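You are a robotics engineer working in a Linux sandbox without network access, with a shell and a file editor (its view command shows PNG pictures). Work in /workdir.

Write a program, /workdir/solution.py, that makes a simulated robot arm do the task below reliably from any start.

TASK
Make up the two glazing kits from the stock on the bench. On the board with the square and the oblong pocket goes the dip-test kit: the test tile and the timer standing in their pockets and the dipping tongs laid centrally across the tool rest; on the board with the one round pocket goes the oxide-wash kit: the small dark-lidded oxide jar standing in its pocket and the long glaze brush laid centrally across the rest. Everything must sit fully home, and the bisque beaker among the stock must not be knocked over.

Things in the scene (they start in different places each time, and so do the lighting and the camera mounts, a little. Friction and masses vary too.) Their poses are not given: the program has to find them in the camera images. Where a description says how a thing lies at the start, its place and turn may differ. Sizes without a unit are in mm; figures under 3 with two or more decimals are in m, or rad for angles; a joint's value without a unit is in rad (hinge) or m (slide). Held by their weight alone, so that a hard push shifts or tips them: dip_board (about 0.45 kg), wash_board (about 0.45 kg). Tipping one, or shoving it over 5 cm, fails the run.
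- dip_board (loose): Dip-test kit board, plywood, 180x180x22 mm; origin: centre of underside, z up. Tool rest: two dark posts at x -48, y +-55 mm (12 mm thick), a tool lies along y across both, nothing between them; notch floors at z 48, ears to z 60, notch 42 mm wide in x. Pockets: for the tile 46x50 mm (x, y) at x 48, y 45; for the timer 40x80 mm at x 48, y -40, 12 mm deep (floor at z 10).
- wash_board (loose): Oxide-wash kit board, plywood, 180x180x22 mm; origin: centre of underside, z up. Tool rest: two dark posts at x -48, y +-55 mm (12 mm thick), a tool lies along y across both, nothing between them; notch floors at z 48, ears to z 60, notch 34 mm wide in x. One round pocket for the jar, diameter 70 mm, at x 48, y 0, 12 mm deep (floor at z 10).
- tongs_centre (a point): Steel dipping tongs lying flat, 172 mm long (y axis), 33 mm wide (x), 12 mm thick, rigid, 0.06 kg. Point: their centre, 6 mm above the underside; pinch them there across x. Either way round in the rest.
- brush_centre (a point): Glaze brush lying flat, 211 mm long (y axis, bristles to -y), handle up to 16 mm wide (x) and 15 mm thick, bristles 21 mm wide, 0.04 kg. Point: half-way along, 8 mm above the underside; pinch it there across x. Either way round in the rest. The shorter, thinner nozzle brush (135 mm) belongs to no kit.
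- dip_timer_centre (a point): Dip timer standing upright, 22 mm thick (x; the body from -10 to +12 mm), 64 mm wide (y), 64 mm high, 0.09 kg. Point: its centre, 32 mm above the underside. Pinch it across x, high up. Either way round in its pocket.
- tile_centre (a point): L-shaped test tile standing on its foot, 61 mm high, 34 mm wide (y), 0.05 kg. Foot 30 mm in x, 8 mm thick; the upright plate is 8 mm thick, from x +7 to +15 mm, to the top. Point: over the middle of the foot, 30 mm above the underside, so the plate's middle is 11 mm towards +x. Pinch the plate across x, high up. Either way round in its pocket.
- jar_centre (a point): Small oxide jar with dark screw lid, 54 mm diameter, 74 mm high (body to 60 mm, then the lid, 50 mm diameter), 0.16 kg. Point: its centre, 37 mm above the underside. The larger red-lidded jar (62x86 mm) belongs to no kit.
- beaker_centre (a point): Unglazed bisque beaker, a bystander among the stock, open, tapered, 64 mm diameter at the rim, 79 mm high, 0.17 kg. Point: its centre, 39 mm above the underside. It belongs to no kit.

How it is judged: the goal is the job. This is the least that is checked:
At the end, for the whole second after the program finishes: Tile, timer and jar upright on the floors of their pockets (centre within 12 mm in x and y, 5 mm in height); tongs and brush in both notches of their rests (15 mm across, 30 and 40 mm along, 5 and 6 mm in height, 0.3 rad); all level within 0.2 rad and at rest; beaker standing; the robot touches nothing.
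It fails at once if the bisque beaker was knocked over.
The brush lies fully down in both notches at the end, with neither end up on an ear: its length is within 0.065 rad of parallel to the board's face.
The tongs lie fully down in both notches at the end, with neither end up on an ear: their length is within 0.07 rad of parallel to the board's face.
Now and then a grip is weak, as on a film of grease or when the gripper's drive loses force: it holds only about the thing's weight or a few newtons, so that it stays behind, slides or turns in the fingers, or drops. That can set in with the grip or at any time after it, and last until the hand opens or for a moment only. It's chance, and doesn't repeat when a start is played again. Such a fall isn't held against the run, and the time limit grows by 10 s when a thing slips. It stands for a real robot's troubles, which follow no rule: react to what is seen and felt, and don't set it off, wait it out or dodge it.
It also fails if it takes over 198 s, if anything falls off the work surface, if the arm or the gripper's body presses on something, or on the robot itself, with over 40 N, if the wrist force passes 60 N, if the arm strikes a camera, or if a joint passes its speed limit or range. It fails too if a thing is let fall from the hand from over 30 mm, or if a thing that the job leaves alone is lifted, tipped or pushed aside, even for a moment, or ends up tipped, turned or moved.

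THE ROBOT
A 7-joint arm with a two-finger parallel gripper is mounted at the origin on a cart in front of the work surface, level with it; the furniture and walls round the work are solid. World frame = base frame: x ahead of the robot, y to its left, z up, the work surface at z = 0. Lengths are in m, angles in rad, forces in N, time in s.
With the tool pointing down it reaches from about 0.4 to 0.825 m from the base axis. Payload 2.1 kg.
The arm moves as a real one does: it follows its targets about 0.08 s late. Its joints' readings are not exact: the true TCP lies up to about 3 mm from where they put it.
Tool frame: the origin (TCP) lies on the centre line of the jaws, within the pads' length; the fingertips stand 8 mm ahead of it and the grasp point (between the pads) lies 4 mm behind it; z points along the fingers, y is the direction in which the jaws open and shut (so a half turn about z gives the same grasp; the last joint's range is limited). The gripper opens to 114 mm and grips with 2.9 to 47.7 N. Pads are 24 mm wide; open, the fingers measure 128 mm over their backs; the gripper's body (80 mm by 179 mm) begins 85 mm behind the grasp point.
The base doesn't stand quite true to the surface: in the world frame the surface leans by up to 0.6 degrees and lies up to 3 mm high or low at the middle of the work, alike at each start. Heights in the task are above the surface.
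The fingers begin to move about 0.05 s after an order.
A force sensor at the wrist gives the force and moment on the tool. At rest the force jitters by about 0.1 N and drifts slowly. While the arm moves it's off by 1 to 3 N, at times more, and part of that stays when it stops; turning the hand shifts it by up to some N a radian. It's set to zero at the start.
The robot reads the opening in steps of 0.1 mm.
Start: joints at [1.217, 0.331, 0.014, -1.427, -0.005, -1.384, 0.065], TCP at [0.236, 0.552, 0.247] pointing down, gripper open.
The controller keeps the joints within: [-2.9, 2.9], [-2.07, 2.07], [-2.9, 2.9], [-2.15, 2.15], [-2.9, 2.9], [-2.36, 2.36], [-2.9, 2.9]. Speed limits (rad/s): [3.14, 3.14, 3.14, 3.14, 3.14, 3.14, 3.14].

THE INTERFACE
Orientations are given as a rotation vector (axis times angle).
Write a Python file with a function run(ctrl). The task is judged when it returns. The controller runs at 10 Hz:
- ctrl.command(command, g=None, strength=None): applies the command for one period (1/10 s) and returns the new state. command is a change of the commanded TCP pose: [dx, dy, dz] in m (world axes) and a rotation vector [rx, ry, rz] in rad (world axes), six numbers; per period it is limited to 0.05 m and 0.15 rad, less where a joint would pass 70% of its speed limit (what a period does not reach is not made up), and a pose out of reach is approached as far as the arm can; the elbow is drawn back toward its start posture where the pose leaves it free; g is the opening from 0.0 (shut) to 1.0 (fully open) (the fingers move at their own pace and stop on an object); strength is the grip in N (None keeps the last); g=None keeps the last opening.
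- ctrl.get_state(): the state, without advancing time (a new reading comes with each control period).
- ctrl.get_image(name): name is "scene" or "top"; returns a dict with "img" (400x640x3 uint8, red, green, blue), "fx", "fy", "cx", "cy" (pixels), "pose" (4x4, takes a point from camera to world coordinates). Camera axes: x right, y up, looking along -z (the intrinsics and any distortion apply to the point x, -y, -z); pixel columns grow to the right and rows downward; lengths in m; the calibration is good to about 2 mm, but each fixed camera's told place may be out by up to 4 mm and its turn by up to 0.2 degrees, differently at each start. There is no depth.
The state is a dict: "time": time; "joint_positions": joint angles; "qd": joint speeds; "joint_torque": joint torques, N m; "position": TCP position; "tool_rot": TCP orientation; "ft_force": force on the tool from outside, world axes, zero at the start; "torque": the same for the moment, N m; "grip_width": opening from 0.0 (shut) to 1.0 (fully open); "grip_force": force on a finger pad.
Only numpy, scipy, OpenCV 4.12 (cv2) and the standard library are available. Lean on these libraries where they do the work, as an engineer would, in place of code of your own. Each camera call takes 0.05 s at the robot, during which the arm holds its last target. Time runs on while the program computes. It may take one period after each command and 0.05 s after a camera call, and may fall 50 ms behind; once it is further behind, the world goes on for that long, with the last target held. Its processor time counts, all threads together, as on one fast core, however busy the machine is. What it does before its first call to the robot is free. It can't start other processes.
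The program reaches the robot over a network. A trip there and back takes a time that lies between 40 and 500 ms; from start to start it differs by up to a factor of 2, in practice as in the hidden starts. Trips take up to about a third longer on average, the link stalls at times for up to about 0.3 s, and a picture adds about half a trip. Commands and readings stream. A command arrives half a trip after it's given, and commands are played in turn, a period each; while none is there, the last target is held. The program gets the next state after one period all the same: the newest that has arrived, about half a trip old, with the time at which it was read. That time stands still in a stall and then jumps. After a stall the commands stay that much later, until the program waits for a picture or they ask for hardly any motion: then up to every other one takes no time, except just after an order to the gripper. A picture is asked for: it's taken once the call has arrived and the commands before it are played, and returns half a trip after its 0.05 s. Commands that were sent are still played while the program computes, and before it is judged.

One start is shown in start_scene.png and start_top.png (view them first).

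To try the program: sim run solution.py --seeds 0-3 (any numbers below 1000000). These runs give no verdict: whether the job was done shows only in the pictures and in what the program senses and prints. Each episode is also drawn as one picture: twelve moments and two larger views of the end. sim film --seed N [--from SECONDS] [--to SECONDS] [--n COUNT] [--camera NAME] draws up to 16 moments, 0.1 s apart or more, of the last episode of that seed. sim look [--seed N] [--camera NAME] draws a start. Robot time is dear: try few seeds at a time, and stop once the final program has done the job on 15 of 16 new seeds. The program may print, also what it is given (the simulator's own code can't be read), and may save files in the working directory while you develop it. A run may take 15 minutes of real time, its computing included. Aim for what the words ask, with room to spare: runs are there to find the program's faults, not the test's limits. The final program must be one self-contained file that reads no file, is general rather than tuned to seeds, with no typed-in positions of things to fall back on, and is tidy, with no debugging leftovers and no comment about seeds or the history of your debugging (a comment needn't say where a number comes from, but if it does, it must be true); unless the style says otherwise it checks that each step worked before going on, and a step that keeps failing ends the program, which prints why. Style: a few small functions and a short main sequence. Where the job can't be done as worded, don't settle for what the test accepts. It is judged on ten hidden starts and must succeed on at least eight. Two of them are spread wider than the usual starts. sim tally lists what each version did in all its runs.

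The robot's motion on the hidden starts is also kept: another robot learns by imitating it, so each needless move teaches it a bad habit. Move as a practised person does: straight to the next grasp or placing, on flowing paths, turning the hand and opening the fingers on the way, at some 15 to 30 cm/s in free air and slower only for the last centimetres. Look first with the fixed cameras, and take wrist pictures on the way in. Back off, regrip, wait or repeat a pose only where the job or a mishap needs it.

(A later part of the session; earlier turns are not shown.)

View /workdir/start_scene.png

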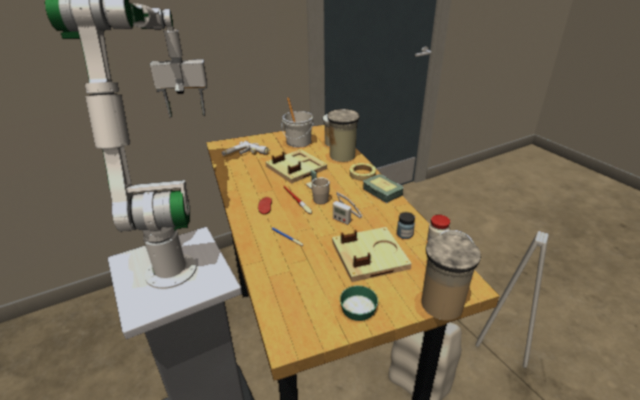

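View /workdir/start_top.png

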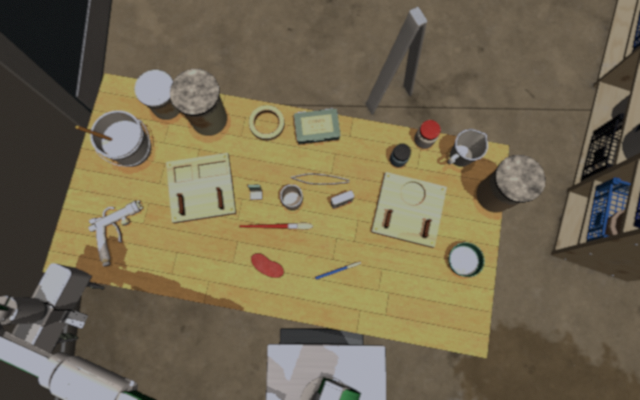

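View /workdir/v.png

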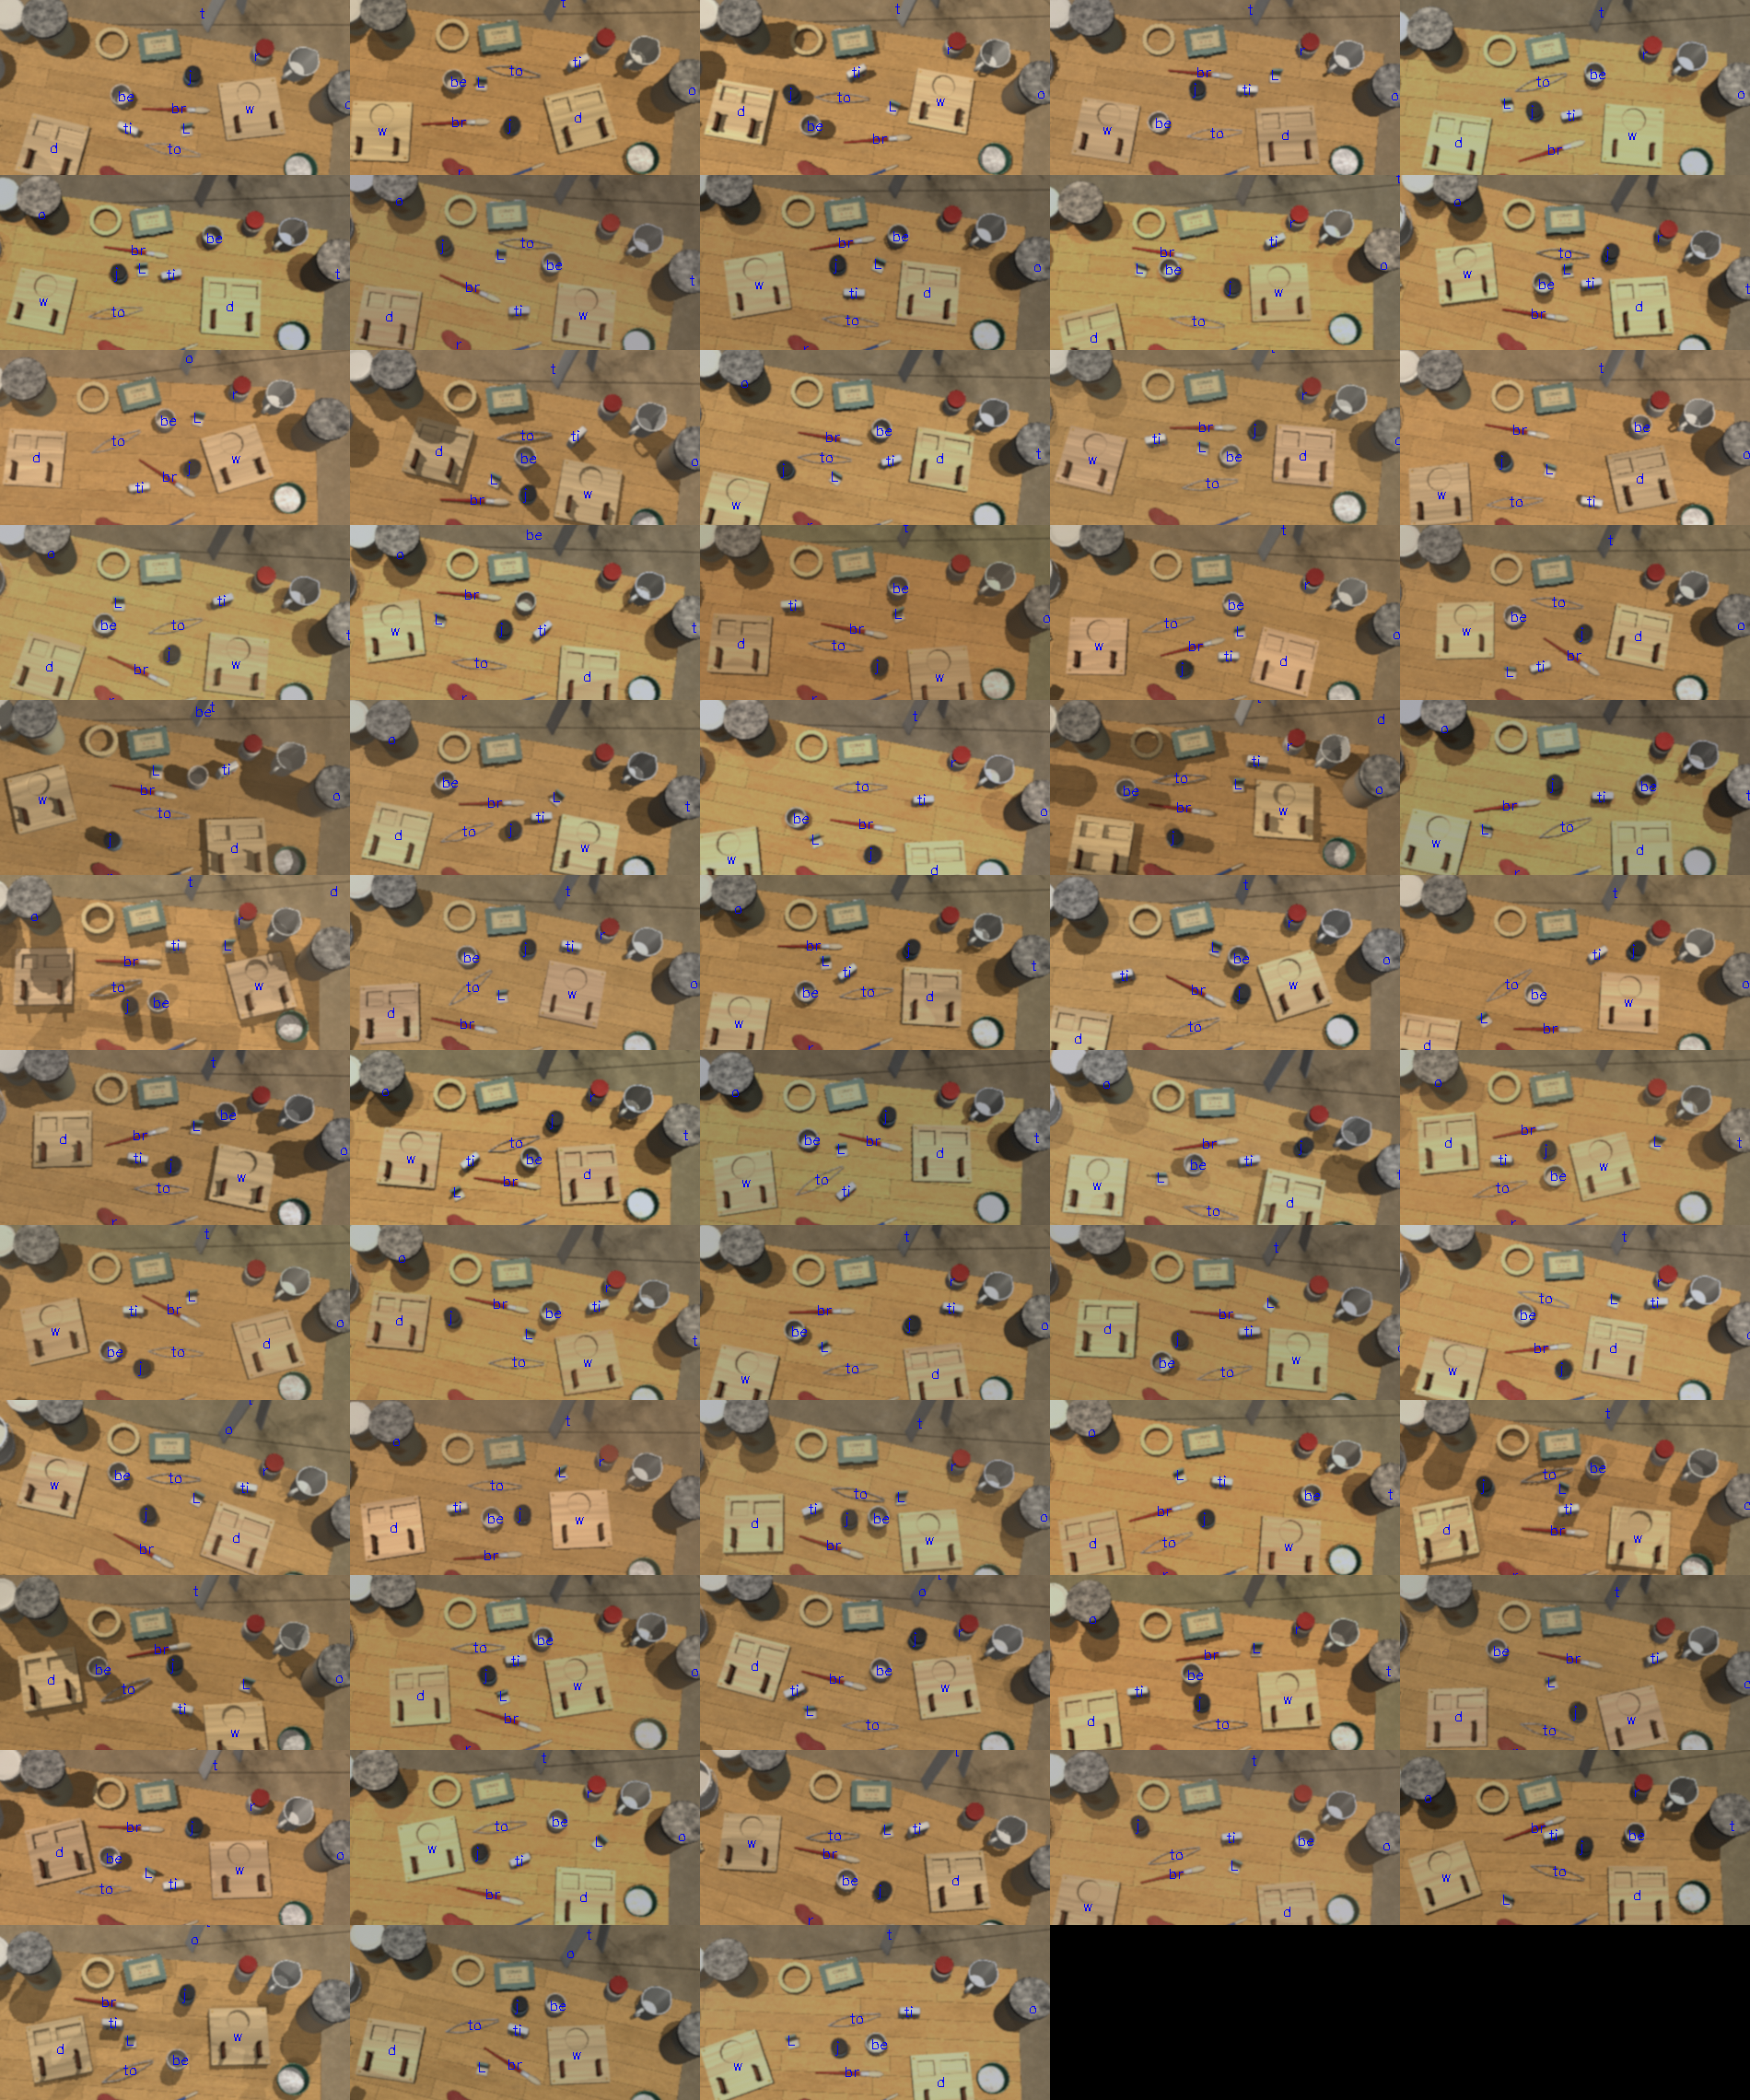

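```bash
cd /workdir; python - <<'E'
import sys,pickle;sys.path.insert(0,'.')
from solution import *
D=pickle.load(open('dev/set.pkl','rb'))
class C:
    def __init__(s,d):s.d=d
    def get_image(s,n):return s.d[n]
rgb=lambda f:((f@np.linalg.inv(OPPONENT).T+1)*(180,138,88)).clip(0,255).astype('u1')[...,::-1]
rows=[]
for s in (0,24,25,45):
    r=[]
    for n,p in(('tub',(.8,.355,.005)),('tub',(.581,-.486,0.003)),('red_jar',(.747,-.285,.003))):
      for cam in('top','scene'):
        v=View(C(D[s]),cam);P=Patch(v,n,frame(p),{});l,pal=P.draw(frame(p))
        r+=[cv2.resize(rgb(x),(160,200),interpolation=cv2.INTER_NEAREST) for x in(P.seen,soften(pal[l]))]
        print(s,n,cam,[(np.median(P.seen[soften(m)>.9],0)@np.linalg.inv(OPPONENT).T+1).round(2) for m in(l==36,(l>0)&(l<17)) if (soften(m)>.9).any()])
    rows.append(np.hstack(r))
cv2.imwrite('v2.png',np.vstack(rows))
E
```

View /workdir/v2.png

```text
0 tub top [array([0.68, 0.84, 1.25], dtype=float32), array([0.44, 0.54, 0.69], dtype=float32)]
0 tub scene [array([0.68, 0.86, 1.35], dtype=float32), array([0.54, 0.67, 0.9 ], dtype=float32)]
0 tub top [array([0.68, 0.83, 1.23], dtype=float32), array([0.5 , 0.56, 0.71], dtype=float32)]
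0 tub scene [array([0.7 , 0.88, 1.37], dtype=float32), array([0.54, 0.6 , 0.79], dtype=float32)]
0 red_jar top [array([0.76, 0.35, 0.5 ], dtype=float32), array([0.57, 0.68, 1.02], dtype=float32)]
0 red_jar scene [array([0.81, 0.41, 0.58], dtype=float32), array([0.67, 0.84, 1.3 ], dtype=float32)]
24 tub top [array([0.75, 0.89, 1.3 ], dtype=float32), array([0.24, 0.27, 0.33], dtype=float32)]
24 tub scene [array([0.69, 0.89, 1.45], dtype=float32), array([0.41, 0.51, 0.71], dtype=float32)]
24 tub top [array([0.74, 0.87, 1.28], dtype=float32), array([0.25, 0.25, 0.31], dtype=float32)]
24 tub scene [array([0.69, 0.89, 1.44], dtype=float32), array([0.39, 0.44, 0.6 ], dtype=float32)]
24 red_jar top [array([0.91, 0.34, 0.5 ], dtype=float32), array([0.3 , 0.35, 0.5 ], dtype=float32)]
24 red_jar scene [array([0.84, 0.33, 0.51], dtype=float32), array([0.63, 0.82, 1.33], dtype=float32)]
25 tub top [array([0.79, 0.94, 1.36], dtype=float32), array([0.49, 0.57, 0.7 ], dtype=float32)]
25 tub scene [array([0.81, 0.99, 1.49], dtype=float32), array([0.64, 0.78, 1.  ], dtype=float32)]
25 tub top [array([0.78, 0.92, 1.32], dtype=float32), array([0.51, 0.55, 0.68], dtype=float32)]
25 tub scene [array([0.83, 1.02, 1.52], dtype=float32), array([0.62, 0.68, 0.84], dtype=float32)]
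25 red_jar top [array([0.85, 0.46, 0.6 ], dtype=float32), array([0.57, 0.65, 0.91], dtype=float32)]
25 red_jar scene [array([0.95, 0.39, 0.54], dtype=float32), array([0.81, 0.99, 1.47], dtype=float32)]
45 tub top [array([0.71, 0.88, 1.32], dtype=float32), array([0.41, 0.5 , 0.64], dtype=float32)]
45 tub scene [array([0.7 , 0.89, 1.42], dtype=float32), array([0.65, 0.82, 1.12], dtype=float32)]
45 tub top [array([0.7 , 0.86, 1.28], dtype=float32), array([0.44, 0.5 , 0.66], dtype=float32)]
45 tub scene [array([0.73, 0.92, 1.46], dtype=float32), array([0.64, 0.72, 0.96], dtype=float32)]
45 red_jar top [array([0.78, 0.35, 0.51], dtype=float32), array([0.5, 0.6, 0.9], dtype=float32)]
45 red_jar scene [array([0.88, 0.37, 0.56], dtype=float32), array([0.72, 0.9 , 1.43], dtype=float32)]
```

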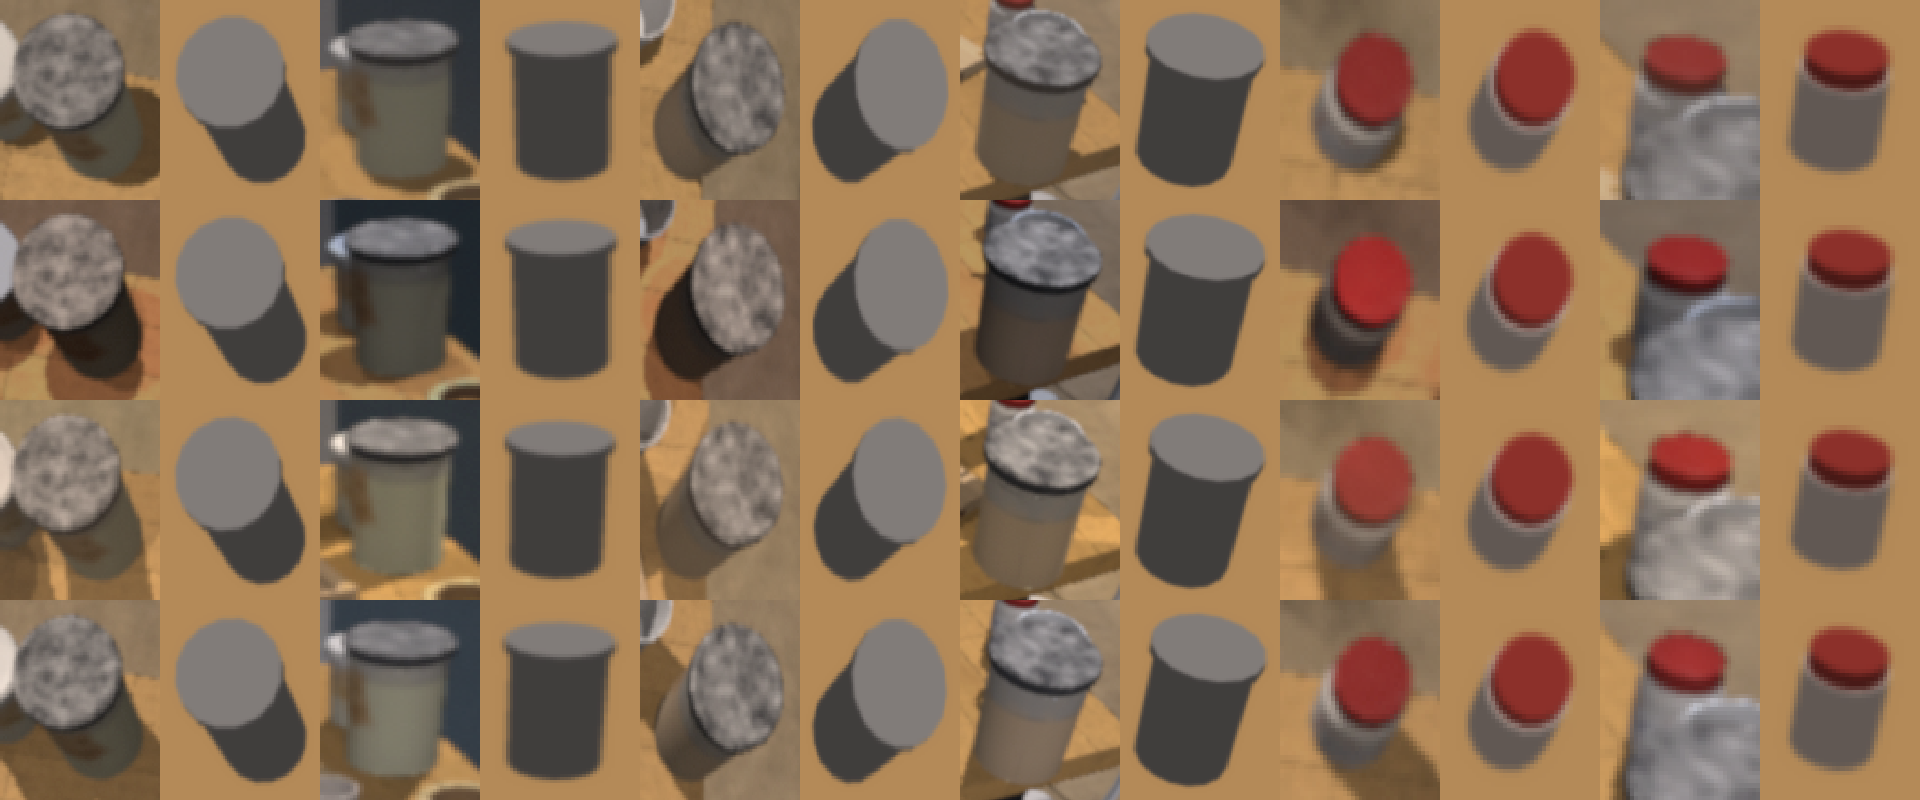

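```bash
cd /workdir; export OMP_NUM_THREADS=1 OPENBLAS_NUM_THREADS=1
cat > dev/ed.py <<'E'
def edit(*pairs,f='/workdir/solution.py'):
    s=open(f).read()
    for a,b in zip(pairs[::2],pairs[1::2]):
        if isinstance(a,tuple):
            i=s.index(a[0]);j=s.index(a[1],i) if a[1] else len(s);s=s[:i]+b+s[j:]
        else:
            assert s.count(a)==1,(s.count(a),a);s=s.replace(a,b)
    open(f,'w').write(s)
E
PYTHONPATH=dev python - <<'E'
from ed import edit
edit('TUB = Shape([drum(56, 0, 175, GREY), drum(63, 175, 188, GREY)], 2)',
'TUB = Shape([prism(ring(53, 0), ring(59, 177), SLIP), walls(ring(63, 177), ring(63, 189), BLACK) + [(ring(62, 189), GREY)]], 2)',
'BLUE, DISPLAY, GREY = (0.55, 0.85, 1.55), (0.65, 0.90, 1.25), (0.72, 0.90, 1.38)','BLUE, DISPLAY, GREY, SLIP = (0.55, 0.85, 1.55), (0.65, 0.90, 1.25), (0.72, 0.88, 1.33), (0.88, 1.02, 1.30)',
'TOOLS = ("brush", "tongs")\n','TOOLS = ("brush", "tongs")\nCLUTTER = ("tub", "other_tub", "red_jar")  # tall enough to be in the hand\'s way, and seen partly against the floor\n',
('    def misfit(self, pose):','def misfit(views'),'''    def telling(self, labels):
        """The pixels that say whether the thing is there: its own and, where that is bare wood, a border."""
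        own = soften(labels >= len(self.palette))
        return own > 0.9 if self.name in CLUTTER else cv2.dilate(own, np.ones((3, 3))) > 0.1

    def misfit(self, pose):
        """The error that the drawing leaves, as a share of the thing's contrast: 0 is perfect, 1 is nothing there."""
        labels, palette = self.draw(pose)
        drawn, near = unshadowed(soften(palette.take(labels, axis=0))), self.telling(labels)
        empty = soften(palette.take(np.where(self.before > 0, self.before, self.behind), axis=0))
        error, contrast = ((d ** 2).sum() - 0.8 * (d.sum(0) ** 2).sum() / (len(d) + 1)  # an even offset counts little
                           for d in ((drawn - unshadowed(other))[near] for other in (self.seen, empty)))
        return min((error + 0.2) / (contrast + 0.4), 1.2)


''',
'near = cv2.dilate(np.float32(soften(labels > 0) > 0.1), np.ones((3, 3)))','near = np.float32(patch.telling(labels))',
('    guesses = [fit(views[:1], name, pose, world, rounds=2)','def locate_boards'),'''    top, judges = views[:1], views[:1] if name in CLUTTER else views
    guesses = [fit(top, name, pose, world, rounds=2) for pose in candidates(views[0], name, UPRIGHT, 5)
               if all(np.linalg.norm((pose - other)[:2, 3]) > 0.03 for other in world.values())]
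    if guesses:
        pose = fit(top, name, min(guesses, key=lambda guess: misfit(judges, name, guess, world)), world)
        if misfit(top, name, pose, world) < 0.9:
            return pose
    raise Failure(f"cannot see the {name}")


''',
'''    poses = [fit(views[:1], BOARDS[0], pose, {}, rounds=3) for pose in candidates(views[0], BOARDS[0], UPRIGHT, 2)]
''','''    poses = [fit(views[:1], BOARDS[0], pose, {}, rounds=3) for pose in candidates(views[0], BOARDS[0], UPRIGHT, 4)]
    poses = sorted(poses, key=lambda pose: misfit(views, BOARDS[0], pose, {}))[:2]
''',
'''    area, size = unshadowed(area), [fft.next_fast_len(n, True) for n in area.shape[:2]]
''','''    area, size = unshadowed(area), [fft.next_fast_len(n, True) for n in area.shape[:2]]
    if name not in CLUTTER:
        reach = view.project(ring(REACH, shape.points[:, 2].max(), sides=48)) - corner
        area *= cv2.fillConvexPoly(np.zeros_like(area), reach.astype(np.int32), (1, 1, 1))
''',
'region that is searched\n','region that is searched\nREACH = 0.88  # no part of the work is looked for further from the base than this\n')
edit("    print(s,T,' | '.join(o));","    if any(k in ' '.join(o) for k in('!!','INF','NOPATH','w64','w34','+13','>-3','>-2')):print(s,T,' | '.join(o))\n    ",
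"    ims=[o[3]","    for n in SHAPES:print(n,*np.percentile([o[4][n][:2,3]*1000 for o in out if n in o[0]],[0,2,50,98,100],axis=0).T.round())\n    ims=[o[3]",f='dev/t3.py')
E
for s in $(seq 60 129); do for c in top scene; do f=$(sim look --seed $s --camera $c | cut -d' ' -f2); mv $f look/${c}_$s.png; done; done
sed -i 's/map(one,range(60));print(.*$/map(one,range(130));print([s for s,d in enumerate(out) if min(d["top"]["cc"],d["scene"]["cc"])<.4])/' dev/reg.py; python dev/reg.py | tail -1; python dev/t3.py
```

View /workdir/v.png

```text
[25, 52, 58, 76, 77, 86, 117]
17 cannot see the other_tub
21 cannot see the other_tub
23 cannot see the other_tub
59 cannot see the other_tub
61 cannot see the other_tub
63 cannot see the other_tub
64 cannot see the other_tub
65 cannot see the other_tub
75 cannot see the other_tub
78 cannot see the tub
80 cannot see the other_tub
82 cannot see the other_tub
83 cannot see the other_tub
101 cannot see the tub
105 cannot see the tub
106 cannot see both boards
8 cannot see the other_tub
12 cannot see the other_tub
13 cannot see the other_tub
15 cannot see the other_tub
43 cannot see the tub
46 cannot see the other_tub
95 217 brush!! 0.6 w15+28 y-0.0>0.0 h20 | jar!! 0.2 w54+28 y-0.0>0.0 h30 | tongs 0.2 w33+28 y-0.3>-0.1 h94 | tile 0.4 w8+28 y0.4>-0.1 h55 | timer 0.6 w22+28 y0.3>-0.1 h100
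98 cannot see the other_tub
127 cannot see the other_tub
129 cannot see the other_tub
24 cannot see the other_tub
25 cannot see the other_tub
28 cannot see the other_tub
30 cannot see the other_tub
31 cannot see the tub
32 cannot see the tub
34 cannot see the tub
37 cannot see the other_tub
73 cannot see the other_tub
119 cannot see the other_tub
120 cannot see the tub
122 cannot see the other_tub
123 cannot see the other_tub
1 cannot see the other_tub
4 cannot see the other_tub
7 cannot see the other_tub
48 cannot see the tub
51 cannot see the other_tub
55 cannot see the tub
84 cannot see the other_tub
85 cannot see the other_tub
88 cannot see the other_tub
89 cannot see the other_tub
91 cannot see the other_tub
109 cannot see the other_tub
110 261 tongs 0.7 w33+28 y-0.0>-0.0 h94 | jar 0.3 w54+28 y-0.0>0.1 h100 | timer 0.5 w22+28 y0.9>-0.0 h55 | brush 0.4 w15+28 y-0.2>0.1 h91 | tile 1.5 w34+28 y-1.9>-1.6 h55
111 cannot see the tongs
[1.49 0.22]
dip_board [0.24 0.42 0.6 ] [0.25 0.44 0.54]
wash_board [0.22 0.37 0.7 ] [0.24 0.43 0.58]
tub [0.6  0.72 0.83] [0.81 1.2  1.2 ]
other_tub [0.67 0.82 0.9 ] [0.79 1.2  1.2 ]
red_jar [0.06 0.1  0.65] [0.27 0.39 1.2 ]
jar [0.18 0.24 0.33] [0.21 0.45 1.19]
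beaker [0.22 0.39 0.88] [0.3  0.64 1.2 ]
brush [0.07 0.1  0.17] [0.11 0.19 0.39]
timer [0.09 0.12 0.15] [0.12 0.23 0.67]
tile [0.07 0.19 0.33] [0.15 0.3  0.81]
tongs [0.22 0.32 0.38] [0.19 0.47 0.91]
dip_board [384. 390. 515. 612. 617.] [-321. -286. -132.  398.  423.]
wash_board [391. 400. 504. 603. 619.] [-257. -252.  310.  412.  415.]
tub [265. 292. 883. 934. 945.] [-660. -637. -207. -143.  -80.]
other_tub [361. 484. 877. 959. 978.] [-665. -646. -204.  -67.  410.]
red_jar [348. 743. 744. 745. 745.] [-288. -288. -287. -284.  142.]
jar [434. 440. 561. 699. 712.] [-290. -257.   11.  239.  259.]
beaker [429. 437. 600. 770. 830.] [-525. -275.  -22.  219.  249.]
brush [421. 427. 540. 685. 689.] [-58. -51.  79. 163. 189.]
timer [428. 440. 588. 698. 704.] [-265. -252.    7.  213.  267.]
tile [431. 447. 572. 688. 697.] [-258. -196.  -13.  242.  248.]
tongs [420. 422. 564. 683. 687.] [-66. -35.  63. 171. 197.]
```

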